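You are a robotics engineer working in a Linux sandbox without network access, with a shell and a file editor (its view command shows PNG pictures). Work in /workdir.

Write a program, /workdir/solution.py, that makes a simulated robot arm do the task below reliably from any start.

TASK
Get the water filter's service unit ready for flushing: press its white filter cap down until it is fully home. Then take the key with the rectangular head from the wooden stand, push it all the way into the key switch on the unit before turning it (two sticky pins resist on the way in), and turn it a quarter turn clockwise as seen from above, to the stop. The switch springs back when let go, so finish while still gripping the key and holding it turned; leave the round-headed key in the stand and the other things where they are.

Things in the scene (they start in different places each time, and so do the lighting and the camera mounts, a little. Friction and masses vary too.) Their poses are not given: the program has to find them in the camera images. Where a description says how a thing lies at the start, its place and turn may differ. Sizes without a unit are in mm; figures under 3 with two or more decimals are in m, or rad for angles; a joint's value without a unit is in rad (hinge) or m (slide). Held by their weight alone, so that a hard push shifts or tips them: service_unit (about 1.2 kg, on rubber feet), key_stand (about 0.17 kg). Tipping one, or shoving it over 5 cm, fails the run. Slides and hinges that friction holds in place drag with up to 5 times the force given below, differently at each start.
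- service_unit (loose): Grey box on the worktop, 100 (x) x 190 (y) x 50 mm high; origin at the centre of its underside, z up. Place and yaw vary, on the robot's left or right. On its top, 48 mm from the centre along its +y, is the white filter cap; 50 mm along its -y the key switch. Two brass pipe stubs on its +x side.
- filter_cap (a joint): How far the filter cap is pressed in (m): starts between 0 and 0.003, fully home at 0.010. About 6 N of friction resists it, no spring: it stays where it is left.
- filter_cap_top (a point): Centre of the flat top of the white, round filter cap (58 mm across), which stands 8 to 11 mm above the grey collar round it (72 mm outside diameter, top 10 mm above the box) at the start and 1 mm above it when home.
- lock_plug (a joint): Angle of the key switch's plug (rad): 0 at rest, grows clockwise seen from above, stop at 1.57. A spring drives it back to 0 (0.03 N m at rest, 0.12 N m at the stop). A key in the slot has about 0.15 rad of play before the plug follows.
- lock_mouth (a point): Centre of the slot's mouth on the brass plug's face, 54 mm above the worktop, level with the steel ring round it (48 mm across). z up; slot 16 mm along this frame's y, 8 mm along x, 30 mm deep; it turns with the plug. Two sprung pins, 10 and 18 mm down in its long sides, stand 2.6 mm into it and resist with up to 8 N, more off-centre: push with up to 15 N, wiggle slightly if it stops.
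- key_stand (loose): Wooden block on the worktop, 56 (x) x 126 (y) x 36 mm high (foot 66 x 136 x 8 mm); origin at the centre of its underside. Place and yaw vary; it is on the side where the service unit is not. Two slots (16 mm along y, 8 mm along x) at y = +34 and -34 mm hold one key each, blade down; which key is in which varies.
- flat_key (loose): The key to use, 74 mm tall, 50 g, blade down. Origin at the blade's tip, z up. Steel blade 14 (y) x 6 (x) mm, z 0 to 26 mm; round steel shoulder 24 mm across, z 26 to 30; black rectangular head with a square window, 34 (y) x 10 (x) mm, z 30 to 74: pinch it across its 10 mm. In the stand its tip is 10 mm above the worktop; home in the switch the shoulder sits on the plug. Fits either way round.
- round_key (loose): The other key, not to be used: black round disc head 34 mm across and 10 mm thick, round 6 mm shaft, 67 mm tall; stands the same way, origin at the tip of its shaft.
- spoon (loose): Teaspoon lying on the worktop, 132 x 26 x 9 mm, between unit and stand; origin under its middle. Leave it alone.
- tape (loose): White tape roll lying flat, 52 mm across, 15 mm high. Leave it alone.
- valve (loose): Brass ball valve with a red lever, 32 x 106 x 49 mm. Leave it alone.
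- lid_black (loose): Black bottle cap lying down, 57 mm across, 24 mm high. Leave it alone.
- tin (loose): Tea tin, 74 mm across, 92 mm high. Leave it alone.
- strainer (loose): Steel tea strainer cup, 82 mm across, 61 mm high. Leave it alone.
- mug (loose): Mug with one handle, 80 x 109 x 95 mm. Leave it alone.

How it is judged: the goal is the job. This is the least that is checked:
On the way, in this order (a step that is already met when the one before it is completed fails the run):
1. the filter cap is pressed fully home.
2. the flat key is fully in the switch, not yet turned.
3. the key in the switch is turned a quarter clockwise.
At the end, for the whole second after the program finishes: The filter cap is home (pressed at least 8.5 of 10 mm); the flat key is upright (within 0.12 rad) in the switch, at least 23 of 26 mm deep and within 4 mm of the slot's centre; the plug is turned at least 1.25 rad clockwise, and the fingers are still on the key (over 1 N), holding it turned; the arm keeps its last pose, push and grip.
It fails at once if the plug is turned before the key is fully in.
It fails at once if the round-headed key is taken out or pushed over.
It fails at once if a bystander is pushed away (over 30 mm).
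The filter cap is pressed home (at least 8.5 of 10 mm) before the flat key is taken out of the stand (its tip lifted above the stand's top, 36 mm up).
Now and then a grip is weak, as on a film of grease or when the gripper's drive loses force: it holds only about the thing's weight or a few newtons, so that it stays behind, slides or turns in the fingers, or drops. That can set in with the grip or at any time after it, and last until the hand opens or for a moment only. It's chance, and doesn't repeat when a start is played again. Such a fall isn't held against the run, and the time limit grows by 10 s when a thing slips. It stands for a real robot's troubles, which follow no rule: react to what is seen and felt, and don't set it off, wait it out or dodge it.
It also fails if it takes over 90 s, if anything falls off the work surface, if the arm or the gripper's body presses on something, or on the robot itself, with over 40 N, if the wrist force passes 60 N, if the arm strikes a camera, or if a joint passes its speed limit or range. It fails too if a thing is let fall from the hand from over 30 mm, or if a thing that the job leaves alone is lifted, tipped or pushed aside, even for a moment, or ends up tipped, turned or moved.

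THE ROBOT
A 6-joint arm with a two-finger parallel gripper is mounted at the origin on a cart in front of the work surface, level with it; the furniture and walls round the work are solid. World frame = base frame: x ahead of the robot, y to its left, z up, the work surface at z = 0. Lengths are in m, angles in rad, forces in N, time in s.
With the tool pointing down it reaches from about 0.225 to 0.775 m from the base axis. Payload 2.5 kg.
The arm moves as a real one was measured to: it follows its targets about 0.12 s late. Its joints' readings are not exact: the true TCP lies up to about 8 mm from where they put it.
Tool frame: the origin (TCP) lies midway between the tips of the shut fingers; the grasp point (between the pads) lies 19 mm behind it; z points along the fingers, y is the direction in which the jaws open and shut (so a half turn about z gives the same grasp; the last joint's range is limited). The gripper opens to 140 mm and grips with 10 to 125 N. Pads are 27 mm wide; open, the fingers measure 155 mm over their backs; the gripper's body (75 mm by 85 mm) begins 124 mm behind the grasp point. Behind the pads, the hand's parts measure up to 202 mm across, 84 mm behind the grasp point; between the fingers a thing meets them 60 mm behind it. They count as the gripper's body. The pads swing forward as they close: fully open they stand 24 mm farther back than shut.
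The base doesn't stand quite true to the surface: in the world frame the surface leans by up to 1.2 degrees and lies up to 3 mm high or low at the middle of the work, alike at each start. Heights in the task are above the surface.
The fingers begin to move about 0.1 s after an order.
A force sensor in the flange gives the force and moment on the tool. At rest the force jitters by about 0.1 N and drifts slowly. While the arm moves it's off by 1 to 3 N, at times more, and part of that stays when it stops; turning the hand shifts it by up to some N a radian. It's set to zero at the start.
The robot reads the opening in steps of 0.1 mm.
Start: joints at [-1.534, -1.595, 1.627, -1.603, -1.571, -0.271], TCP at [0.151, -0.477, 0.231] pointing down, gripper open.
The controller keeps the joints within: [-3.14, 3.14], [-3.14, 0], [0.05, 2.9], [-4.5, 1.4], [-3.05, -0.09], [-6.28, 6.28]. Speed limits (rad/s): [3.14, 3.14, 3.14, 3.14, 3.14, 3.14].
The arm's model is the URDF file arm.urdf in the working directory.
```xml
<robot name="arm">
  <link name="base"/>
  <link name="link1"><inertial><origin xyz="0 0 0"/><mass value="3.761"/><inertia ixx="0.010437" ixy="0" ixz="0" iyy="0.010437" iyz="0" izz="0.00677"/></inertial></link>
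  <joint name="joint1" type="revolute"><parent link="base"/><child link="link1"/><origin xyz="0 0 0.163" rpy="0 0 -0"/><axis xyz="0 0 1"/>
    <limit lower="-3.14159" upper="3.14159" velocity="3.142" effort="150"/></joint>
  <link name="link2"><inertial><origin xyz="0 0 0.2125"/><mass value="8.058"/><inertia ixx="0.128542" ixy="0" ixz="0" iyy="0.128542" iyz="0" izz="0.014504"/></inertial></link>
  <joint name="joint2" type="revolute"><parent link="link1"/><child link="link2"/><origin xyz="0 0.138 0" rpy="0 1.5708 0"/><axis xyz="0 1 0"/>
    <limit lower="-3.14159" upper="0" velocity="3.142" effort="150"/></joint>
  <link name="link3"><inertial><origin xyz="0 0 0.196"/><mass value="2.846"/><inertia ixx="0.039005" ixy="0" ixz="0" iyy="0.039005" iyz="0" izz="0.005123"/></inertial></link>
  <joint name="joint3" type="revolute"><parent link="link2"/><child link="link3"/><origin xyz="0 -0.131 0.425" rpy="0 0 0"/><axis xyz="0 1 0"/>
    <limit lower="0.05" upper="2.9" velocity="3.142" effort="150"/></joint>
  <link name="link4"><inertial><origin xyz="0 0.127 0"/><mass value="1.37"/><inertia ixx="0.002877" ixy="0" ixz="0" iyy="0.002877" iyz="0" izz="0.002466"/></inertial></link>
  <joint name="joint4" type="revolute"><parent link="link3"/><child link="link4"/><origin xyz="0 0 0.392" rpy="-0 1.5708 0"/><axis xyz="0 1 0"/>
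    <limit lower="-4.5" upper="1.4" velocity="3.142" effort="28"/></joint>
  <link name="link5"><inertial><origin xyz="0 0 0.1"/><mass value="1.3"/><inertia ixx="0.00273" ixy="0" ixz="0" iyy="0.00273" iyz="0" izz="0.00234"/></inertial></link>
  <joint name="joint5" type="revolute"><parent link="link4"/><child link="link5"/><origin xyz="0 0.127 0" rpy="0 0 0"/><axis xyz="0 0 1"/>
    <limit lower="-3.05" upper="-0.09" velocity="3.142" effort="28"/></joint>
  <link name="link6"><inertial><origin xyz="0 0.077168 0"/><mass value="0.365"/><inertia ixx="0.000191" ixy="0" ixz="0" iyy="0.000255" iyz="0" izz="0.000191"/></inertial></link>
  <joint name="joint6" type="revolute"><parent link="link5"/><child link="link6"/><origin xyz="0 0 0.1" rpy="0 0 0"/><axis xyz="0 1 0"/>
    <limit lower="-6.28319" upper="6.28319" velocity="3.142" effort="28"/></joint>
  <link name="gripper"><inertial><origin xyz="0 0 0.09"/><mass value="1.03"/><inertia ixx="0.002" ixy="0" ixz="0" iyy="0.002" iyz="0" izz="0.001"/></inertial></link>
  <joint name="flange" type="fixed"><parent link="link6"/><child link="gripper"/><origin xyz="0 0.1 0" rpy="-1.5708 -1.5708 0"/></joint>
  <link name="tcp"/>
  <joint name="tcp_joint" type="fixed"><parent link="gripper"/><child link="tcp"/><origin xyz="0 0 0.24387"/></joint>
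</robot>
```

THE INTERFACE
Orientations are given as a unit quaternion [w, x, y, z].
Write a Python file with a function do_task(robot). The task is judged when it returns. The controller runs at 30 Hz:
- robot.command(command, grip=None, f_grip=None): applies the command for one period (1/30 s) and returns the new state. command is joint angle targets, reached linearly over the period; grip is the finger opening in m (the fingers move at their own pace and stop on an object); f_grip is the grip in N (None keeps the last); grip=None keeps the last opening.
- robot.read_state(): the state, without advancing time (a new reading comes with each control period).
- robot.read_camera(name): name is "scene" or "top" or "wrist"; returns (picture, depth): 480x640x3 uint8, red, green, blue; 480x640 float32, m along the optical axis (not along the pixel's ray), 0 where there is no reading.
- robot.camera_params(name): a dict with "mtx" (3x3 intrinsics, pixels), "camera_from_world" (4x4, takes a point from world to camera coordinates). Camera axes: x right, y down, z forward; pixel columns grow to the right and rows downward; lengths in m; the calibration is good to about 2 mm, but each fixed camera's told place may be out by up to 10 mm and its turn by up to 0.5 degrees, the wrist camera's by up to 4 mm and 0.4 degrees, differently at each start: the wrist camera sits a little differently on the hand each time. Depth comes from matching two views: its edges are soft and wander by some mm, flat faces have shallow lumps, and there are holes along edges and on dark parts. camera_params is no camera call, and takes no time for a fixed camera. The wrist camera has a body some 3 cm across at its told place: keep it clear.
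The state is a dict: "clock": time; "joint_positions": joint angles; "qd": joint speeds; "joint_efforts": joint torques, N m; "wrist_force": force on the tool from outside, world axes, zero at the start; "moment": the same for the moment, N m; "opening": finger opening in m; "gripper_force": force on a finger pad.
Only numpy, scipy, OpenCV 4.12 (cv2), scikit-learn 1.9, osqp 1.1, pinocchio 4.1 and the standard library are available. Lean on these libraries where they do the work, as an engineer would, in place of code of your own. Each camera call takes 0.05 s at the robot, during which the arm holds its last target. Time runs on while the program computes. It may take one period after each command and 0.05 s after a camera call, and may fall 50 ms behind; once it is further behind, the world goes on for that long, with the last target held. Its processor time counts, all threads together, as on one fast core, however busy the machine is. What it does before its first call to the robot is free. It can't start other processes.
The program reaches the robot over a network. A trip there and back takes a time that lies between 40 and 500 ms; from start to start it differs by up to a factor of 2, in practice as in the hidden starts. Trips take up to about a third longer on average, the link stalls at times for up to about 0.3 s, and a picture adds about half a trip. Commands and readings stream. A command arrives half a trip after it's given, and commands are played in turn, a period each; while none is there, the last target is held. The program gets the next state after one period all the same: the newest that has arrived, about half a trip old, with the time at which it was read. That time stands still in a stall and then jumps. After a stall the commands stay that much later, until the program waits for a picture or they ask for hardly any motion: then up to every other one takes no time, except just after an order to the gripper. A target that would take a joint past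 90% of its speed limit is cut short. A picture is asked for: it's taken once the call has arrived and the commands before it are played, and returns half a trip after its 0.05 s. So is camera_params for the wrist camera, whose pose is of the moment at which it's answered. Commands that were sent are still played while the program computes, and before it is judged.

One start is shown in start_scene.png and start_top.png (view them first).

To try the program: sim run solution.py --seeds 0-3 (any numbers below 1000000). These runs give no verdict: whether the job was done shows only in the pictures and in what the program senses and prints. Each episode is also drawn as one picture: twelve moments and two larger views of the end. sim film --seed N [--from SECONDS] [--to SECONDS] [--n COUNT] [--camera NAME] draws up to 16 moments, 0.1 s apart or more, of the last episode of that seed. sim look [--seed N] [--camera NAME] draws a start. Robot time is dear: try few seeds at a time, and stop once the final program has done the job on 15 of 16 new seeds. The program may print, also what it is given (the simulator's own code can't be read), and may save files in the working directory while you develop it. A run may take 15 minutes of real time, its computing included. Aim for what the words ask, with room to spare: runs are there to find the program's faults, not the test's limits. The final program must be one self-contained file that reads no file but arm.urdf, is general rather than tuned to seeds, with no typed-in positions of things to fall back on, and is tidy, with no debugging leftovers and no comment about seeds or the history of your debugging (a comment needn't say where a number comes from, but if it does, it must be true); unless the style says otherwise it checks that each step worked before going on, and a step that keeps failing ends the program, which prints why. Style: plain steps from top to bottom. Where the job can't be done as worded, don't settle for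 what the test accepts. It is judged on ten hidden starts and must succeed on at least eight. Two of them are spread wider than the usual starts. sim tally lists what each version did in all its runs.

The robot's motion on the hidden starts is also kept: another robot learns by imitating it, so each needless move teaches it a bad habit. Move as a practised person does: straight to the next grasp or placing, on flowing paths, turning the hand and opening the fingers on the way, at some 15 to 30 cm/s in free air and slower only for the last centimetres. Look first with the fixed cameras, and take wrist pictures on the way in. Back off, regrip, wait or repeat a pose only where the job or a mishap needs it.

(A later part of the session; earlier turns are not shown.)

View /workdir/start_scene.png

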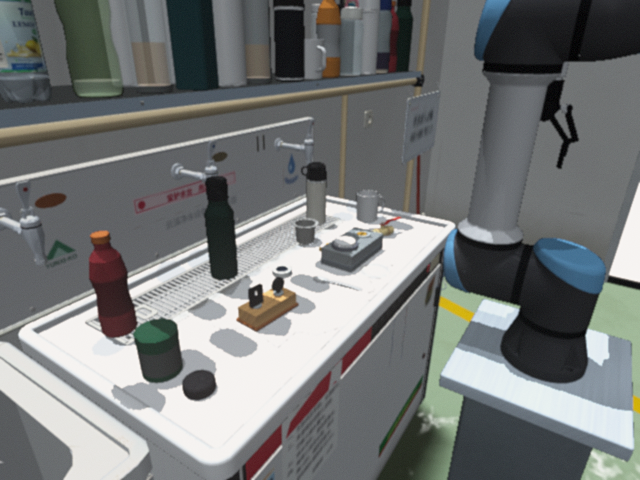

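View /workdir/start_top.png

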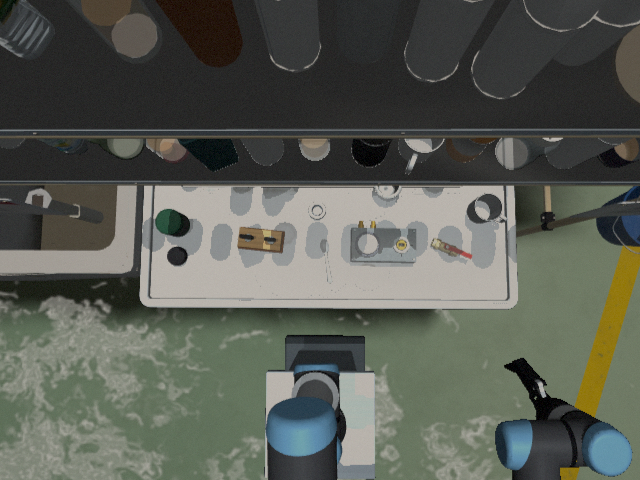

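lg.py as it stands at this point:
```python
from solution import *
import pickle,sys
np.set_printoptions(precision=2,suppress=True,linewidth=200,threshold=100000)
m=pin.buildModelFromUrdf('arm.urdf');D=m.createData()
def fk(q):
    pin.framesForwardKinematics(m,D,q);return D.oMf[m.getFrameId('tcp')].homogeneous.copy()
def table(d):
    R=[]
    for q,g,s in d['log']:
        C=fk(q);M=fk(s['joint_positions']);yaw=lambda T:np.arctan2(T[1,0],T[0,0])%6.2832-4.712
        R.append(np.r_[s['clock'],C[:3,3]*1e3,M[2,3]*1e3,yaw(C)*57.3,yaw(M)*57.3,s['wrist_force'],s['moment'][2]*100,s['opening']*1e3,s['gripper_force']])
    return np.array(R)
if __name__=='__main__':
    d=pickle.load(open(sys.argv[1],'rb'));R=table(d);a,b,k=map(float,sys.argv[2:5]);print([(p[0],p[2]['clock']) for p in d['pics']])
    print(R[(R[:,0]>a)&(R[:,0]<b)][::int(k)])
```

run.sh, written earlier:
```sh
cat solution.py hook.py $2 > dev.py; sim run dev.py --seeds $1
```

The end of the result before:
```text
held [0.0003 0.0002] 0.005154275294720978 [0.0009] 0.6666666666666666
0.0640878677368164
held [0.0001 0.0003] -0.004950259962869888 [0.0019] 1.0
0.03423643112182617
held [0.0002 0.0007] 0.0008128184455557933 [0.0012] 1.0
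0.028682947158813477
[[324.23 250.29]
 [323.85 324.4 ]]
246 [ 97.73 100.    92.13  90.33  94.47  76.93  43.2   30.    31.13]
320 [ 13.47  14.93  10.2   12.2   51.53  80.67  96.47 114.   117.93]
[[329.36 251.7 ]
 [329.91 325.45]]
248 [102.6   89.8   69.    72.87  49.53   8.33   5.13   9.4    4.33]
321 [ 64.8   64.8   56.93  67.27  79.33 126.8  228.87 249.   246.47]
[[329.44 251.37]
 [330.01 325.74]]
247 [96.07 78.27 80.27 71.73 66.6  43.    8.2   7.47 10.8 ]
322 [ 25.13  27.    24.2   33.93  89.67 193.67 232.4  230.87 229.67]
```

```bash
cd /workdir; bash run.sh 14-21 | grep -v "drawn\|tips\|lock fit\|slide"
```

```text
seed 14: ran (25.59 s, 0.33 s of it while the program computed)
  peaks (forces smoothed over 0.04 s; joint_speed as a share of its limit): {'wrist_N': 30.03, 'joint_speed': 0.35}
  printed:
    unit [ 0.4674  0.1784 -0.0044] [ 0.0024 -0.0117 -0.0089] shelf 0.6202130448362462 lock [-0.0008 -0.0471] 0.06910700460337027
    cap 0.00043894133622804365 0.008317701290770182 0.008107004603370271 11.608387622396643 20.618674005039146
    key fit [0.0002 0.0017 0.0162] 1.0 [ 0.0009  0.0029 -0.0005]
    key [ 0.4609 -0.3267 -0.0012] lean 0.0
    closed 0.009009 [-0.2273 -0.3215  2.0539] 39.568804912269115
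    held [0.0009 0.0008] 0.007723161688172271 [0.0007] 1.0
    lock2 [0.0002 0.0005] 0.7592592592592593
    insert 0.026751863214758153 0.0 [-4.3498 -0.0346 13.2848]
    turn 1.8297206194217268 [-0.6617  0.9929  5.4264] 0.3611893941476657 0.009009 40.13522587526217
    The cap is home and the key is held turned.
    data/r19641_10.pkl
seed 15: ran (23.92 s, 0.39 s of it while the program computed)
  peaks (forces smoothed over 0.04 s; joint_speed as a share of its limit): {'wrist_N': 35.68, 'joint_speed': 0.35}
  printed:
    unit [ 0.4592 -0.1427 -0.0063] [-0.0007 -0.0028 -0.0057] shelf 0.6212688956669115 lock [ 0.0003 -0.0461] 0.07026744555040873
    cap -0.0018949927287177232 0.009495587318488555 0.009267445550408732 11.394563585189278 19.824369996348704
    key fit [-0.0001  0.0015  0.0093] 0.9166666666666666 [ 0.0002 -0.0002 -0.0004]
    key [0.4278 0.3012 0.006 ] lean 0.0
    closed 0.009009 [-0.0798 -0.1571  1.5812] 39.664326310157776
    held [-0.0004  0.0013] 0.006857147761360486 [0.0008] 0.6666666666666666
    lock2 [0.0005 0.0004] 0.8703703703703703
    insert 0.026433856272115933 0.0 [-3.1439  2.6607 13.0128]
    turn 1.7011940766338824 [ 0.021  -2.6356  5.9739] 0.20176009151019514 0.009009 40.16885242424905
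    The cap is home and the key is held turned.
    data/r92047_11.pkl
seed 16: ran (26.14 s, 0.42 s of it while the program computed)
  peaks (forces smoothed over 0.04 s; joint_speed as a share of its limit): {'wrist_N': 28.73, 'joint_speed': 0.35}
  printed:
    unit [ 0.4955  0.176  -0.0052] [ 0.0005  0.006  -0.0045] shelf 0.615271972313389 lock [ 0.0009 -0.0464] 0.07083604230674764
    cap 0.00045322011669439444 0.009724416330845545 0.009836042306747644 10.421820059186341 21.258171834233494
    key fit [ 0.0002  0.0015 -0.0309] 1.0 [-0.002   0.0007 -0.0002]
    key [ 0.482  -0.2628 -0.0006] lean 0.0
    closed 0.009009 [ 0.0758 -0.5292  1.5852] 39.385397024452686
    held [-0.0012  0.0017] -0.02229589800208859 [0.0014] 0.6666666666666666
    lock2 [0.0002 0.0015] 0.9259259259259259
    insert 0.02488808329941674 0.0 [-3.708  -0.6149 13.8723]
    At 20.1 s the key is not pushed home with a sound grip.
    key fit [0.0013 0.0018 0.0696] 0.6666666666666666 [-0.0029  0.0015  0.0014]
    key [0.4938 0.1292 0.0243] lean 0.0
    closed 0.008866 [-0.7157  0.4917 -0.1887] 41.20066523551941
    insert 0.024862790338174075 0.0 [-5.7212 -0.1987 12.586 ]
    turn 1.6129432875121725 [-1.6178  7.3406  3.9606] 0.23657447797254366 0.008866 41.658772223163396
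    The cap is home and the key is held turned.
    data/r226927_12.pkl
seed 17: ran (24.41 s, 0.23 s of it while the program computed)
  peaks (forces smoothed over 0.04 s; joint_speed as a share of its limit): {'wrist_N': 30.53, 'joint_speed': 0.35}
  printed:
    unit [ 0.5231 -0.3217 -0.0096] [ 0.0082 -0.0068 -0.0088] shelf 0.6192527024797957 lock [-0.0008 -0.0487] 0.0692134311026353
    cap -0.001422186492553823 0.008425315295718161 0.008213431102635296 11.48941452520823 20.351831554349257
    key fit [ 0.0003  0.0012 -0.0241] 0.8333333333333334 [ 0.0004  0.0006 -0.0005]
    key [0.5681 0.1084 0.0028] lean 0.02359865933340188
    closed 0.009009 [-0.2564  0.2773  1.3764] 40.42575739324093
    held [0.0001 0.0013] 0.0014389575267754634 [0.0011] 0.6666666666666666
    lock2 [0.0009 0.0003] 0.7962962962962963
    insert 0.02670038718615295 0.0 [-2.0529  2.5444 10.5722]
    turn 1.8397206194217268 [0.7262 0.1329 6.0487] 0.34801157363816626 0.009009 40.875539211847354
    The cap is home and the key is held turned.
    data/r35948_9.pkl
seed 18: ran (25.12 s, 0.34 s of it while the program computed)
  peaks (forces smoothed over 0.04 s; joint_speed as a share of its limit): {'wrist_N': 30.02, 'joint_speed': 0.35}
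  printed:
    unit [ 0.5018  0.2344 -0.003 ] [-0.0082 -0.0106  0.0087] shelf 0.617842975603228 lock [-0.     -0.0476] 0.06913005291879232
    cap -0.000754866269131016 0.008217178749153883 0.008130052918792319 11.01192535401618 20.06209555707073
    key fit [-0.0001  0.0012  0.0213] 0.8888888888888888 [ 0.0009  0.001  -0.0004]
    key [ 0.4758 -0.1709  0.001 ] lean 0.0
    closed 0.009009 [ 0.6306 -0.9658  1.7562] 39.595044516026974
    held [0.     0.0011] 0.0007340328594507095 [0.0017] 0.75
    lock2 [0.0002 0.0006] 0.7037037037037037
    insert 0.026674990417066235 0.0 [-3.8381 -1.0095 12.9401]
    turn 1.6129432875121736 [ 1.9126 -0.5584  6.4573] 0.20937079019266366 0.009009 40.14538150280714
    The cap is home and the key is held turned.
    data/r2640_13.pkl
seed 19: ran (26.16 s, 0.48 s of it while the program computed)
  peaks (forces smoothed over 0.04 s; joint_speed as a share of its limit): {'wrist_N': 26.45, 'joint_speed': 0.35}
  printed:
    unit [ 0.5075  0.2692 -0.004 ] [-0.0125 -0.0158  0.0039] shelf 0.61541217384848 lock [ 0.0014 -0.0484] 0.0698393947238794
    cap 0.0007842972993885311 0.008938599803606506 0.008839394723879401 11.082360039257122 19.257356074827523
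    key fit [ 0.0002  0.001  -0.0091] 0.9166666666666666 [ 0.0016  0.0023 -0.0004]
    key [ 0.518  -0.1848  0.0004] lean 0.0
    closed 0.009009 [-0.4617  0.2758  1.4518] 39.68076813966036
    held [0.0005 0.0004] 0.0024571992581751047 [0.0006] 0.5
    lock2 [0.0002 0.0002] 0.7407407407407407
    insert 0.027004526819571602 0.0 [-3.2123 -1.276  12.1309]
    turn 1.824720619421727 [-0.0564 -1.5103  5.9798] 0.3528663797533144 0.009009 40.15742117073387
    The cap is home and the key is held turned.
    data/r84635_14.pkl
seed 20: ran (28.89 s, 0.29 s of it while the program computed)
  peaks (forces smoothed over 0.04 s; joint_speed as a share of its limit): {'wrist_N': 37.96, 'joint_speed': 0.35}
  printed:
    unit [ 0.4549  0.1561 -0.0037] [-0.0001  0.0061 -0.004 ] shelf 0.6195412874900141 lock [ 0.001  -0.0447] 0.07096900096879961
    cap -0.0006705759740773393 0.010162950151380419 0.009969000968799616 11.262104110448153 20.88735750031109
    key fit [-0.0004  0.0012  0.0115] 0.9166666666666666 [ 0.0001  0.001  -0.0004]
    key [ 0.5195 -0.1611  0.001 ] lean 0.0
    closed 0.009009 [-0.4008  0.146   1.2191] 39.65266082435846
    held [0.0002 0.0004] 0.0015572038807560276 [0.0006] 0.9166666666666666
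    lock2 [-0.0002  0.0007] 0.8518518518518519
    insert 0.02311012938746676 2.0000000000000027 [ 0.5131  0.0719 13.5885]
    held [-0.0005 -0.0021] -0.005009163541078841 [0.0004] 0.5
    At 21.6 s the key is not pushed home with a sound grip.
    key fit [0.0004 0.0009 0.0389] 0.5555555555555556 [-0.0022  0.0001  0.0012]
    key [0.4563 0.1112 0.024 ] lean 0.0
    closed 0.008866 [-1.0684  0.1815  0.7188] 40.82749083638191
    insert 0.025037839764742026 0.0 [-4.788  -0.1654 12.8008]
    turn 1.8647206194217274 [ 0.8219 -2.4331  6.2669] 0.35151790522519405 0.008866 41.482684717630036
    The cap is home and the key is held turned.
    data/r387963_16.pkl
seed 21: ran (25.14 s, 0.34 s of it while the program computed)
  peaks (forces smoothed over 0.04 s; joint_speed as a share of its limit): {'wrist_N': 28.31, 'joint_speed': 0.35}
  printed:
    unit [ 0.4641 -0.2516 -0.0082] [-0.0109 -0.0067 -0.014 ] shelf 0.6151156959312811 lock [ 0.0017 -0.0492] 0.07035295344978429
    cap -0.001046950643488892 0.009618646965116773 0.00935295344978429 11.034744508739328 19.11563302817297
    key fit [ 0.0001  0.0018 -0.001 ] 0.8611111111111112 [ 0.0002  0.0023 -0.0006]
    key [0.45   0.2883 0.0059] lean 0.0
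    closed 0.009009 [0.1414 0.264  2.0008] 39.453773349523544
    held [0.0003 0.0008] -0.0006721808129640137 [0.0018] 0.75
    lock2 [0.0003 0.0003] 0.7037037037037037
    insert 0.02678853696093307 0.0 [-2.548   1.95   11.5999]
    turn 1.8397206194217266 [-0.1503  0.364   5.193 ] 0.36079467036547835 0.009009 39.85800570945685
    The cap is home and the key is held turned.
    data/r398913_15.pkl
8 run
```

```bash
cd /workdir; python lg.py data/r387963_16.pkl 10.5 21.5 3 | cut -c1-110;  python lg.py data/r2640_13.pkl 18.5 30 3| cut -c1-110; python lg.py data/r92047_11.pkl 18 30 3| cut -c1-110
```

```text
[('top', 0.35), ('wrist', 4.275), ('wrist', 10.5417), ('wrist', 14.6667), ('wrist', 21.6417), ('wrist', 22.533
[[  10.66  524.78 -168.25  101.87  101.9     6.01    6.02    0.95    0.6     0.57   -1.39   45.05    0.  ]
 [  10.76  524.49 -167.88  101.13  101.9     5.62    6.02    0.48    0.6     0.61   -1.06   45.05    0.  ]
 [  10.85  523.45 -166.52   98.21  101.89    4.22    6.01    0.72    0.56    0.56   -1.47   45.05    0.  ]
 [  10.95  521.87 -164.46   92.7   101.64    2.12    5.87    0.59    0.51    0.73   -0.96   45.05    0.  ]
 [  11.05  520.88 -163.14   85.76  100.33    0.86    5.19    0.36    0.02    0.88    0.92   45.05    0.  ]
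 [  11.15  520.6  -162.75   76.03   96.73    0.67    3.62    1.38    0.42    1.13   -1.81   45.05    0.  ]
 [  11.26  520.4  -162.45   62.49   90.54    0.67    1.8     0.78    0.36    1.55   -0.4    45.05    0.  ]
 [  11.33  520.19 -162.15   48.73   84.96    0.67    1.09    0.78    0.68    1.67   -2.3    45.05    0.  ]
 [  11.46  520.05 -161.93   39.     71.68    0.67    0.73    1.68   -0.33    1.2    -1.23   45.05    0.  ]
 [  11.56  519.99 -161.84   34.8    58.25    0.67    0.68    1.63   -0.71    1.32   -0.59   45.05    0.  ]
 [  11.66  519.98 -161.82   34.01   46.05    0.67    0.67    1.43    0.79    0.72   -2.61   45.05    0.  ]
 [  11.76  519.98 -161.82   34.01   38.25    0.67    0.67    1.03    0.01   -0.4     0.01   45.05    0.  ]
 [  11.85  519.98 -161.82   34.01   35.11    0.67    0.67    0.84    0.42    0.24   -0.25   45.05    0.  ]
 [  11.95  519.98 -161.82   34.01   34.17    0.67    0.67    0.49    0.38    0.83   -1.66   39.04    0.  ]
 [  12.04  519.98 -161.82   34.01   34.03    0.67    0.67    0.77    0.11    0.66   -1.25   16.45    0.  ]
 [  12.16  519.98 -161.82   34.01   34.12    0.67    0.67    1.22    0.01    2.22   -0.87    9.01   39.65]
 [  12.26  519.98 -161.82   34.33   34.12    0.67    0.67    0.75   -0.09    2.23   -0.82    9.01   39.65]
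 [  12.36  520.02 -161.89   37.11   34.12    0.67    0.67    1.16   -0.5     2.31   -0.24    9.01   39.65]
 [  12.44  520.14 -162.06   45.06   34.14    0.67    0.67    0.92    0.07    1.06   -0.77    9.01   39.55]
 [  12.54  520.35 -162.38   59.05   34.85    0.67    0.67    0.55   -0.22   -0.62   -0.88    9.01   39.5 ]
 [  12.66  520.62 -162.79   77.71   39.73    0.67    0.66    0.83    0.23   -1.39   -1.28    9.01   39.49]
 [  12.75  520.76 -162.62   95.83   48.52    0.67    0.66    0.82   -0.01   -2.47   -1.59    9.01   39.49]
 [  12.84  519.67 -157.33  110.03   62.06    0.67    0.67    1.73    0.35   -2.04   -1.59    9.01   39.49]
 [  12.96  516.36 -142.62  120.96   83.07    0.69    0.67    1.21   -0.47   -0.46   -1.36    9.01   39.49]
 [  13.06  511.19 -119.94  128.89   99.63    0.72    0.66    1.85   -0.53    0.7    -1.26    9.01   39.49]
 [  13.16  505.13  -93.59  134.17  112.82    0.76    0.65    1.3    -0.72   -0.76   -0.69    9.01   39.49]
 [  13.26  498.89  -66.52  137.51  122.86    0.79    0.67    1.63   -1.15    0.91   -0.6     9.01   39.49]
 [  13.35  492.61  -39.32  139.62  129.64    0.82    0.7     0.68   -0.11   -0.6    -2.21    9.01   39.49]
 [  13.46  486.31  -12.08  140.92  134.95    0.86    0.75    1.48   -1.1     0.91    0.29    9.01   39.49]
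 [  13.54  480.     15.19  141.51  137.6     0.89    0.79    1.3    -0.01    0.32   -0.44    9.01   39.49]
 [  13.66  473.7    42.34  141.17  139.93    0.93    0.83    1.73   -0.38   -0.62   -1.32    9.01   39.49]
 [  13.76  467.84   67.57  139.49  141.04    0.96    0.87    1.09   -1.19    0.17   -0.17    9.01   39.49]
 [  13.86  463.08   87.9   136.17  141.35    0.99    0.9     1.15    0.34   -1.71    0.04    9.01   39.49]
 [  13.95  459.84  101.62  131.12  140.69    1.      0.94    0.71    1.05   -0.53   -1.51    9.01   39.49]
 [  14.06  458.26  108.18  125.55  138.39    1.01    0.98    1.27    0.36   -1.05   -0.46    9.01   39.49]
 [  14.14  457.86  109.71  122.38  135.3     1.01    1.01    1.09    1.24   -0.67   -1.18    9.01   39.49]
 [  14.26  457.84  109.78  121.8   129.35    1.01    1.04    0.34    1.31   -0.27    0.37    9.01   39.49]
 [  14.35  457.84  109.78  121.8   125.03    1.01    1.04    1.52    1.4    -0.41   -1.94    9.01   39.49]
 [  14.78  457.82  109.8   121.02  121.76    1.01    1.01    1.32   -0.06   -0.03   -0.59    9.01   39.49]
 [  14.88  457.74  109.94  116.75  121.75    1.01    1.01    0.99   -0.08   -0.08   -0.92    9.01   39.49]
 [  14.97  457.54  110.24  107.01  121.41    1.01    1.01    1.3    -0.1     0.43   -1.41    9.01   39.49]
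 [  15.07  457.3   110.62   95.21  119.5     1.01    1.01    1.37   -0.05    1.51   -1.77    9.01   39.49]
 [  15.18  457.14  110.87   87.05  112.59    1.01    1.01    0.31   -0.59    1.09   -0.17    9.01   39.49]
 [  15.27  457.08  110.97   84.14  103.11    1.01    1.01    1.4     0.22   -0.45   -1.15    9.01   39.49]
 [  15.37  457.07  110.98   83.82   92.87    1.01    1.01    1.25    0.1     0.16   -0.52    9.01   39.49]
 [  15.47  457.06  110.98   83.32   86.33    1.01    1.01    0.87    0.53   -0.51   -1.44    9.01   39.49]
 [  15.57  457.06  110.99   82.82   84.35    1.01    1.01    0.87    0.35   -0.34   -1.56    9.01   39.49]
 [  15.66  457.05  111.     82.32   83.73    1.01    1.01    0.99    0.2     0.06   -1.63    9.01   39.49]
 [  15.77  457.04  111.     81.82   83.17    1.01    1.01    1.2     0.67    0.49   -1.59    9.01   39.49]
 [  15.87  457.03  111.01   81.32   82.67    1.01    1.01    1.04    0.54    0.37   -1.81    9.01   39.49]
 [  15.97  457.03  111.02   80.82   82.17    1.01    1.01    0.92    0.16    0.91   -0.67    9.01   39.49]
 [  16.07  457.02  111.03   80.32   81.63    1.01    1.01    1.19    0.47    0.75   -2.28    9.01   39.49]
 [  16.18  457.01  111.03   79.82   81.13    1.01    1.01    1.3     1.03    0.13   -1.79    9.01   39.49]
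 [  16.27  457.    111.05   78.92   80.63    1.01    1.01    1.4     0.54    0.46   -2.02    9.01   39.49]
 [  16.38  456.98  111.06   78.02   80.13    1.01    1.01    1.51    0.38   -0.13   -1.32    9.01   39.49]
 [  16.48  456.97  111.07   77.12   79.46    1.01    1.01    1.11    0.42    0.45   -1.24    9.01   39.49]
 [  16.57  456.95  111.08   76.22   78.68    1.01    1.01    1.32    0.06    0.47   -0.3     9.01   39.56]
 [  16.68  456.94  111.1    75.32   77.71    1.01    1.01    1.26    0.71    0.12   -1.54    9.87    6.98]
 [  16.77  456.93  111.11   74.42   76.89    1.01    1.01    1.22    0.35    0.07   -1.02    8.58   45.82]
 [  16.87  456.91  111.12   73.52   75.99    1.01    1.01    0.66   -0.05    0.51   -0.25    8.72   46.  ]
 [  16.98  456.9   111.14   72.62   75.01    1.01    1.01   -0.98   -0.06    2.04   -0.01    8.72   46.16]
 [  17.07  456.86  111.15   71.72   74.04    1.01    1.02   -3.03    0.23    2.69   -0.19    8.72   46.1 ]
 [  17.16  456.77  111.16   70.83   73.2     1.01    1.02   -3.25    0.4     2.1     0.51    8.72   46.  ]
 [  17.27  456.69  111.18   69.93   72.21    1.01    1.02   -2.72    0.12    1.75    0.63    8.72   46.09]
 [  17.38  456.61  111.19   69.03   71.21    1.01    1.02   -2.46   -0.75    1.21    1.57    8.72   46.03]
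 [  17.48  456.55  111.19   68.13   70.32    1.01    1.02   -2.37    0.46    0.75    0.21    8.72   46.02]
 [  17.57  456.48  111.2    67.23   69.51    1.01    1.01   -1.96    0.59    1.45   -0.77    8.72   46.04]
 [  17.67  456.42  111.22   66.33   68.63    1.01    1.01   -2.06    0.33    1.86    0.03    8.72   46.11]
 [  17.77  456.36  111.23   65.43   67.85    1.01    1.02   -1.4     0.35    4.67    0.04    8.72   46.44]
 [  17.86  456.31  111.25   64.55   67.26    1.01    1.01   -0.22    0.29    5.35   -0.69    8.72   46.53]
 [  17.98  456.3   111.26   63.74   66.34    1.01    1.01    0.35    0.28    5.19   -0.62    8.72   46.5 ]
 [  18.07  456.29  111.27   62.89   65.48    1.01    1.01    0.54   -0.29    3.66   -0.85    8.72   46.38]
 [  18.18  456.27  111.28   61.99   64.51    1.01    1.01    1.21    0.57    2.59   -1.13    8.72   46.2 ]
 [  18.27  456.26  111.3    61.09   63.65    1.01    1.01    1.48   -0.4     2.39   -1.55    8.72   46.16]
 [  18.36  456.24  111.31   60.19   62.89    1.01    1.01    1.59    0.73    1.61   -1.94    8.72   46.09]
 [  18.48  456.23  111.32   59.29   61.82    1.01    1.01    1.12   -0.04    1.73   -0.91    8.72   46.07]
 [  18.57  456.22  111.34   58.39   60.99    1.01    1.01    1.12    0.41    1.55   -2.21    8.72   46.07]
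 [  18.66  456.2   111.35   57.49   60.16    1.01    1.01    1.57    0.03    1.72   -2.21    8.72   46.07]
 [  18.77  456.19  111.36   56.59   59.19    1.01    1.01    1.11    0.32    1.88   -1.84    8.72   46.07]
 [  18.88  456.18  111.36   56.44   58.7     0.06    1.02   -2.92   -0.02   17.86   -0.59    8.72   47.85]
 [  18.98  456.09  111.37   56.53   58.46   -1.75    1.02   -7.48    0.1    31.04    1.64    8.72   49.14]
 [  19.07  455.89  111.37   56.8    58.35   -0.4     0.8   -10.06   -0.12   37.18    7.74    8.72   49.66]
 [  19.16  455.64  111.36   57.15   58.35    2.24   -0.44   -9.22   -0.64   37.03    8.05    8.72   49.65]
 [  19.27  455.41  111.35   57.48   58.43    2.52   -1.01   -6.83   -0.27   32.04    2.7     8.72   49.33]
 [  19.38  455.24  111.35   57.74   58.52    0.06    0.69   -3.46   -0.09   25.59    1.42    8.72   48.72]
 [  19.47  455.16  111.34   57.9    58.61   -1.75    2.11   -1.67   -0.08   19.35   -2.74    8.72   48.13]
 [  19.57  455.14  111.34   57.97   58.69   -0.4     1.53    1.02   -0.05   15.23   -0.21    8.72   47.61]
 [  19.67  455.14  111.34   57.98   58.77    2.24   -0.43    2.76   -0.65   11.16   -0.54    8.72   47.24]
 [  19.77  455.14  111.34   57.93   58.81    2.52   -0.99    4.06   -0.23    9.67   -3.85    8.72   47.01]
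 [  19.86  455.16  111.34   57.74   58.82    1.89    0.34    3.69    0.12    9.41   -3.21    8.72   46.98]
 [  19.97  455.17  111.34   57.45   58.82    1.89    2.11    3.76    0.87    9.38   -4.1     8.72   46.99]
 [  20.07  455.19  111.35   57.26   58.77    1.01    2.03    2.31    0.23   12.11   -0.97    8.72   47.31]
 [  20.16  455.19  111.35   57.24   58.7    -1.45    1.93    1.22    0.57   14.92   -0.12    8.72   47.65]
 [  20.27  455.19  111.35   57.27   58.62   -1.17    1.69   -0.04    0.74   19.59    1.77    8.72   48.07]
 [  20.38  455.18  111.35   57.35   58.6     1.47   -0.01    0.35   -0.62   19.37    2.77    8.72   48.12]
 [  20.48  455.18  111.35   57.44   58.6     2.82   -1.13    0.72    0.06   19.71    1.53    8.72   48.12]
 [  20.57  455.18  111.35   57.52   58.62    1.01    0.      0.39   -0.33   18.07   -3.38    8.72   48.04]
 [  20.66  455.18  111.35   57.58   58.65   -1.45    1.63    1.23   -0.1    17.14   -2.83    8.72   47.93]
 [  20.76  455.19  111.35   57.62   58.67   -1.17    2.06    1.43   -0.7    15.38    0.81    8.72   47.76]
 [  20.87  455.19  111.35   57.64   58.69    1.47    0.21    0.58   -0.05   15.02    0.2     8.72   47.65]
 [  20.95  455.19  111.35   57.66   58.7     2.82   -1.04    2.08   -0.15   14.61   -0.62    8.72   47.58]
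 [  21.07  455.19  111.35   57.67   58.71    1.01    0.      2.52    0.21   14.64   -4.57    8.72   47.51]
 [  21.15  455.19  111.35   57.67   58.72    1.01    1.5     2.11    0.12   13.94   -3.19    8.72   47.5 ]
 [  21.27  455.19  111.35   57.67   58.72    1.01    1.91    1.95    0.28   13.71    0.07    8.72   47.48]
 [  21.38  455.19  111.35   57.67   58.72    1.01    1.25    1.27   -0.03   13.3    -0.78    8.72   47.48]]
[('top', 0.4333), ('wrist', 4.975), ('wrist', 11.425), ('wrist', 15.8917)]
[[  18.52  493.44  188.05   70.68   73.6   -12.02  -12.02    1.05    0.34    0.62   -0.92    9.01   39.46]
 [  18.62  493.42  188.05   69.79   72.8   -12.02  -12.02   -0.47    0.68    2.5     0.94    9.01   39.56]
 [  18.72  493.39  188.07   68.89   71.87  -12.02  -12.01   -2.36    0.99    2.46    0.63    9.01   39.57]
 [  18.81  493.31  188.09   67.99   70.96  -12.02  -12.01   -3.68    1.17    2.17    2.09    9.01   39.46]
 [  18.92  493.2   188.12   67.09   69.91  -12.02  -12.01   -3.03    1.12    1.66    2.74    9.01   39.51]
 [  19.02  493.1   188.15   66.19   68.92  -12.02  -12.01   -2.93    1.97    1.3     3.38    9.01   39.45]
 [  19.12  493.02  188.19   65.29   68.08  -12.02  -12.01   -2.55    1.28    1.01    2.8     9.01   39.43]
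 [  19.23  492.94  188.22   64.39   67.12  -12.02  -12.01   -2.29    1.21    0.43    2.53    9.01   39.46]
 [  19.32  492.87  188.25   63.49   66.25  -12.02  -12.01   -1.97    0.82    1.22    1.06    9.01   39.5 ]
 [  19.42  492.81  188.26   62.6    65.56  -12.02  -12.01   -2.63    0.95    4.15   -0.32    9.01   39.86]
 [  19.51  492.75  188.28   61.7    64.95  -12.02  -12.01   -0.73    0.81    4.76    0.6     9.01   39.95]
 [  19.62  492.73  188.29   60.8    64.09  -12.02  -12.01   -0.03   -0.4     5.29   -0.87    9.01   39.95]
 [  19.73  492.71  188.3    59.91   63.17  -12.02  -12.02    0.55    0.54    3.78   -0.18    9.01   39.81]
 [  19.82  492.7   188.31   59.01   62.22  -12.02  -12.02    0.37    0.91    3.12    1.3     9.01   39.72]
 [  19.93  492.68  188.32   58.11   61.28  -12.02  -12.02    1.22    0.36    2.07   -0.32    9.01   39.62]
 [  20.02  492.67  188.32   57.67   60.4   -12.02  -12.02    1.33    1.      1.76   -0.26    9.01   39.57]
 [  20.11  492.67  188.32   57.47   59.55  -12.02  -12.02    1.77    0.37    2.03    0.02    9.01   39.54]
 [  20.22  492.67  188.32   57.27   58.57  -12.02  -12.02    1.09   -0.09    1.64   -0.78    9.01   39.54]
 [  20.3   492.66  188.33   57.07   58.    -12.02  -12.02    1.59   -0.17    1.49   -1.6     9.01   39.55]
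 [  20.42  492.66  188.33   56.87   57.67  -12.02  -12.02    1.54    0.31    1.24   -1.56    9.01   39.53]
 [  20.52  492.66  188.33   56.67   57.4   -12.02  -12.02    1.82    0.73    0.97   -1.      9.01   39.53]
 [  20.62  492.65  188.33   56.47   57.2   -12.02  -12.02    1.09    0.4     1.65    0.23    9.01   39.53]
 [  20.73  492.65  188.33   56.27   57.    -12.02  -12.02    1.54    0.51    1.31    0.58    9.01   39.53]
 [  20.82  492.65  188.33   56.07   56.81  -12.02  -12.02    1.54    0.65    0.98   -0.37    9.01   39.53]
 [  20.93  492.64  188.34   55.87   56.62  -12.02  -12.02    1.35    0.77    2.03   -0.84    9.01   39.54]
 [  21.02  492.64  188.34   55.67   56.46  -12.02  -12.02    0.92    0.15    2.74    0.56    9.01   39.76]
 [  21.12  492.64  188.34   55.47   56.4   -12.02  -12.02    0.16   -0.18    5.42    0.42    9.01   40.02]
 [  21.22  492.63  188.34   55.27   56.35  -12.02  -12.02   -0.92   -0.47    7.1     1.27    9.01   40.27]
 [  21.31  492.63  188.34   55.21   56.29  -12.02  -12.02   -1.16   -0.33   10.3     2.12    9.01   40.52]
 [  21.43  492.63  188.34   55.21   56.23  -12.02  -12.02   -2.3    -0.74   12.89    0.87    9.01   40.85]
 [  21.52  492.58  188.33   55.26   56.19  -12.59  -12.02   -3.67   -0.93   15.41    1.84    9.01   41.11]
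 [  21.62  492.49  188.31   55.35   56.18  -14.88  -12.02   -3.76   -1.31   16.01    1.64    9.01   41.16]
 [  21.73  492.4   188.3    55.44   56.18  -18.89  -12.03   -3.89   -0.88   15.57    3.81    9.01   41.17]
 [  21.82  492.32  188.28   55.54   56.2   -24.62  -12.65   -2.02   -0.12   14.69    3.49    9.01   41.08]
 [  21.92  492.27  188.28   55.61   56.22  -30.92  -14.45   -1.13    0.26   12.3     4.35    9.01   40.85]
 [  22.02  492.25  188.28   55.67   56.25  -37.23  -17.93    0.17    0.3    10.67    2.57    9.01   40.64]
 [  22.12  492.24  188.28   55.71   56.27  -43.53  -23.22   -0.17    0.41    9.76    6.53    9.01   40.51]
 [  22.23  492.24  188.28   55.74   56.3   -49.83  -29.18    1.27   -0.11    9.55    6.77    9.01   40.36]
 [  22.32  492.24  188.28   55.76   56.32  -56.13  -34.89    2.03    0.93    7.18    8.71    9.01   40.28]
 [  22.43  492.24  188.29   55.77   56.33  -62.43  -41.7     1.83    1.59    8.18   10.19    9.01   40.2 ]
 [  22.52  492.25  188.3    55.78   56.34  -68.74  -47.47    2.38    1.67    7.24   13.11    9.01   40.15]
 [  22.62  492.26  188.31   55.78   56.34  -75.04  -54.3     3.19    0.87    5.89   12.55    9.01   40.12]
 [  22.71  492.28  188.31   55.78   56.35  -81.34  -59.55    3.06    1.44    5.43   15.31    9.01   40.11]
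 [  22.81  492.3   188.32   55.77   56.35  -87.65  -65.85    3.33    1.01    6.72   15.25    9.01   40.1 ]
 [  22.92  492.31  188.33   55.77   56.35  -93.95  -72.68    3.46    1.43    5.72   17.22    9.01   40.09]
 [  23.02  492.33  188.34   55.76   56.34  -99.79  -79.51    4.44    1.05    6.21   17.74    9.01   40.1 ]
 [  23.12  492.37  188.36   55.76   56.35 -104.44  -85.81    3.78    0.61    5.12   18.93    9.01   40.11]
 [  23.22  492.37  188.36   55.76   56.34 -104.44  -91.58    3.29    0.16    5.94   21.53    9.01   40.13]
 [  23.32  492.37  188.36   55.76   56.34 -104.44  -97.99    4.35   -0.16    6.28   20.77    9.01   40.14]
 [  23.43  492.37  188.36   55.76   56.33 -104.44 -102.49    3.13   -1.22    6.85   20.8     9.01   40.15]
 [  23.51  492.37  188.36   55.76   56.34 -104.44 -103.87    2.81   -0.4     6.88   20.81    9.01   40.15]
 [  23.62  492.37  188.36   55.76   56.33 -104.44 -104.34    2.91   -0.35    6.78   21.07    9.01   40.15]]
[('top', 0.2583), ('wrist', 3.3917), ('wrist', 10.0667), ('wrist', 14.9083)]
[[  18.01  449.59 -188.15   61.44   63.21  -12.81  -12.81   -4.09    0.73    1.78    2.9     9.01   39.49]
 [  18.1   449.51 -188.11   60.54   62.4   -12.81  -12.81   -3.76    0.69    2.04    3.11    9.01   39.56]
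 [  18.21  449.44 -188.08   59.65   61.46  -12.81  -12.81   -3.3     0.21    1.8     2.14    9.01   39.58]
 [  18.31  449.37 -188.05   58.75   60.62  -12.81  -12.81   -3.01    0.35    3.25    3.1     9.01   39.77]
 [  18.41  449.32 -188.02   57.85   59.92  -12.81  -12.81   -1.95   -0.19    4.33    2.51    9.01   40.  ]
 [  18.51  449.29 -187.99   56.95   59.17  -12.81  -12.81   -0.98   -0.      5.6     0.96    9.01   40.1 ]
 [  18.6   449.28 -187.97   56.11   58.44  -12.81  -12.81   -0.61    0.09    4.58    1.2     9.01   40.  ]
 [  18.71  449.26 -187.95   55.21   57.43  -12.81  -12.81    0.17   -0.36    3.61    1.18    9.01   39.86]
 [  18.81  449.25 -187.93   54.31   56.52  -12.81  -12.81   -0.06    0.03    3.6     1.02    9.01   39.81]
 [  18.91  449.24 -187.91   53.41   55.61  -12.81  -12.81    0.41   -0.1     2.61    0.34    9.01   39.74]
 [  19.    449.23 -187.89   52.51   54.75  -12.81  -12.81   -0.18   -0.79    2.06   -0.52    9.01   39.71]
 [  19.1   449.23 -187.88   52.31   53.84  -12.81  -12.81   -0.24   -0.36    2.01   -0.59    9.01   39.71]
 [  19.21  449.23 -187.88   52.11   52.93  -12.81  -12.81   -0.03   -0.63    2.46    0.75    9.01   39.72]
 [  19.31  449.23 -187.88   51.91   52.5   -12.81  -12.81   -0.26   -0.32    1.27   -1.15    9.01   39.7 ]
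 [  19.41  449.22 -187.87   51.71   52.25  -12.81  -12.81   -0.06    0.5     2.12   -0.18    9.01   39.71]
 [  19.51  449.22 -187.87   51.51   52.07  -12.81  -12.81    0.21   -0.15    2.      0.78    9.01   39.71]
 [  19.6   449.22 -187.86   51.31   51.88  -12.81  -12.81   -0.03    0.07    1.75   -0.16    9.01   39.73]
 [  19.71  449.22 -187.86   51.11   51.65  -12.81  -12.81    0.39   -0.39    1.66    0.59    9.01   39.67]
 [  19.8   449.21 -187.85   50.91   51.48  -12.81  -12.81   -0.35    0.37    3.95    0.37    9.01   39.88]
 [  19.9   449.21 -187.85   50.71   51.41  -12.81  -12.81   -1.02    1.      6.76    1.07    9.01   40.19]
 [  20.01  449.2  -187.84   50.58   51.35  -12.81  -12.81   -1.85    0.97    9.79    1.11    9.01   40.54]
 [  20.11  449.2  -187.84   50.58   51.3   -12.81  -12.8    -2.57    2.27   12.38    2.42    9.01   40.87]
 [  20.21  449.19 -187.82   50.6    51.28  -13.    -12.8    -2.91    2.32   14.08    2.04    9.01   41.03]
 [  20.31  449.13 -187.77   50.68   51.27  -14.72  -12.8    -3.05    2.41   14.11    1.6     9.01   41.05]
 [  20.41  449.07 -187.71   50.76   51.28  -18.16  -13.04   -2.35    1.71   12.86    4.42    9.01   40.99]
 [  20.51  449.04 -187.68   50.82   51.3   -23.31  -14.43   -1.4     0.85   11.45    5.25    9.01   40.78]
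 [  20.61  449.02 -187.66   50.86   51.33  -29.62  -17.4    -0.24    1.02   11.06    4.66    9.01   40.65]
 [  20.71  449.01 -187.65   50.9    51.34  -35.92  -22.06   -0.82    0.94   10.11    6.18    9.01   40.57]
 [  20.81  449.01 -187.64   50.93   51.35  -42.22  -27.9     0.11    1.66    9.64    8.27    9.01   40.5 ]
 [  20.91  449.01 -187.64   50.96   51.37  -48.52  -34.1     0.41    0.24    8.25    6.88    9.01   40.39]
 [  21.01  449.01 -187.64   50.97   51.38  -54.82  -40.39    0.9     0.54    7.13    9.92    9.01   40.31]
 [  21.1   449.01 -187.64   50.97   51.39  -61.12  -46.16    1.05   -0.76    6.04   11.26    9.01   40.25]
 [  21.21  449.01 -187.64   50.97   51.39  -67.42  -52.98    1.32   -1.3     6.82   12.12    9.01   40.2 ]
 [  21.31  449.01 -187.64   50.97   51.39  -73.72  -59.28    0.91   -1.33    6.33   14.4     9.01   40.17]
 [  21.41  449.01 -187.64   50.96   51.39  -80.03  -65.58    1.73   -1.39    5.95   14.68    9.01   40.15]
 [  21.51  449.01 -187.64   50.96   51.4   -86.33  -71.89    0.99   -1.33    5.93   14.91    9.01   40.13]
 [  21.61  449.01 -187.64   50.95   51.4   -92.63  -78.19    1.07   -2.02    6.59   16.94    9.01   40.12]
 [  21.71  449.02 -187.65   50.94   51.39  -98.75  -84.49    1.05   -2.66    5.72   17.62    9.01   40.11]
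 [  21.81  449.02 -187.66   50.93   51.39 -103.8   -90.79    0.88   -2.48    5.4    20.11    9.01   40.11]
 [  21.88  449.02 -187.67   50.92   51.39 -107.64  -94.92    0.32   -2.82    5.66   19.48    9.01   40.11]
 [  22.01  449.02 -187.68   50.91   51.38 -110.27 -102.11    0.63   -3.37    5.98   20.29    9.01   40.13]
 [  22.11  449.02 -187.68   50.91   51.39 -110.27 -105.74    0.48   -3.83    5.75   20.58    9.01   40.14]
 [  22.21  449.02 -187.68   50.91   51.38 -110.27 -108.7    -0.12   -4.06    6.45   21.08    9.01   40.16]
 [  22.31  449.02 -187.68   50.91   51.38 -110.27 -109.91    0.2    -3.26    6.48   21.22    9.01   40.17]
 [  22.41  449.02 -187.68   50.91   51.38 -110.27 -110.19    0.57   -3.41    6.4    20.81    9.01   40.17]
 [  22.51  449.02 -187.68   50.91   51.38 -110.27 -110.25    0.15   -3.03    6.56   20.56    9.01   40.17]]
```

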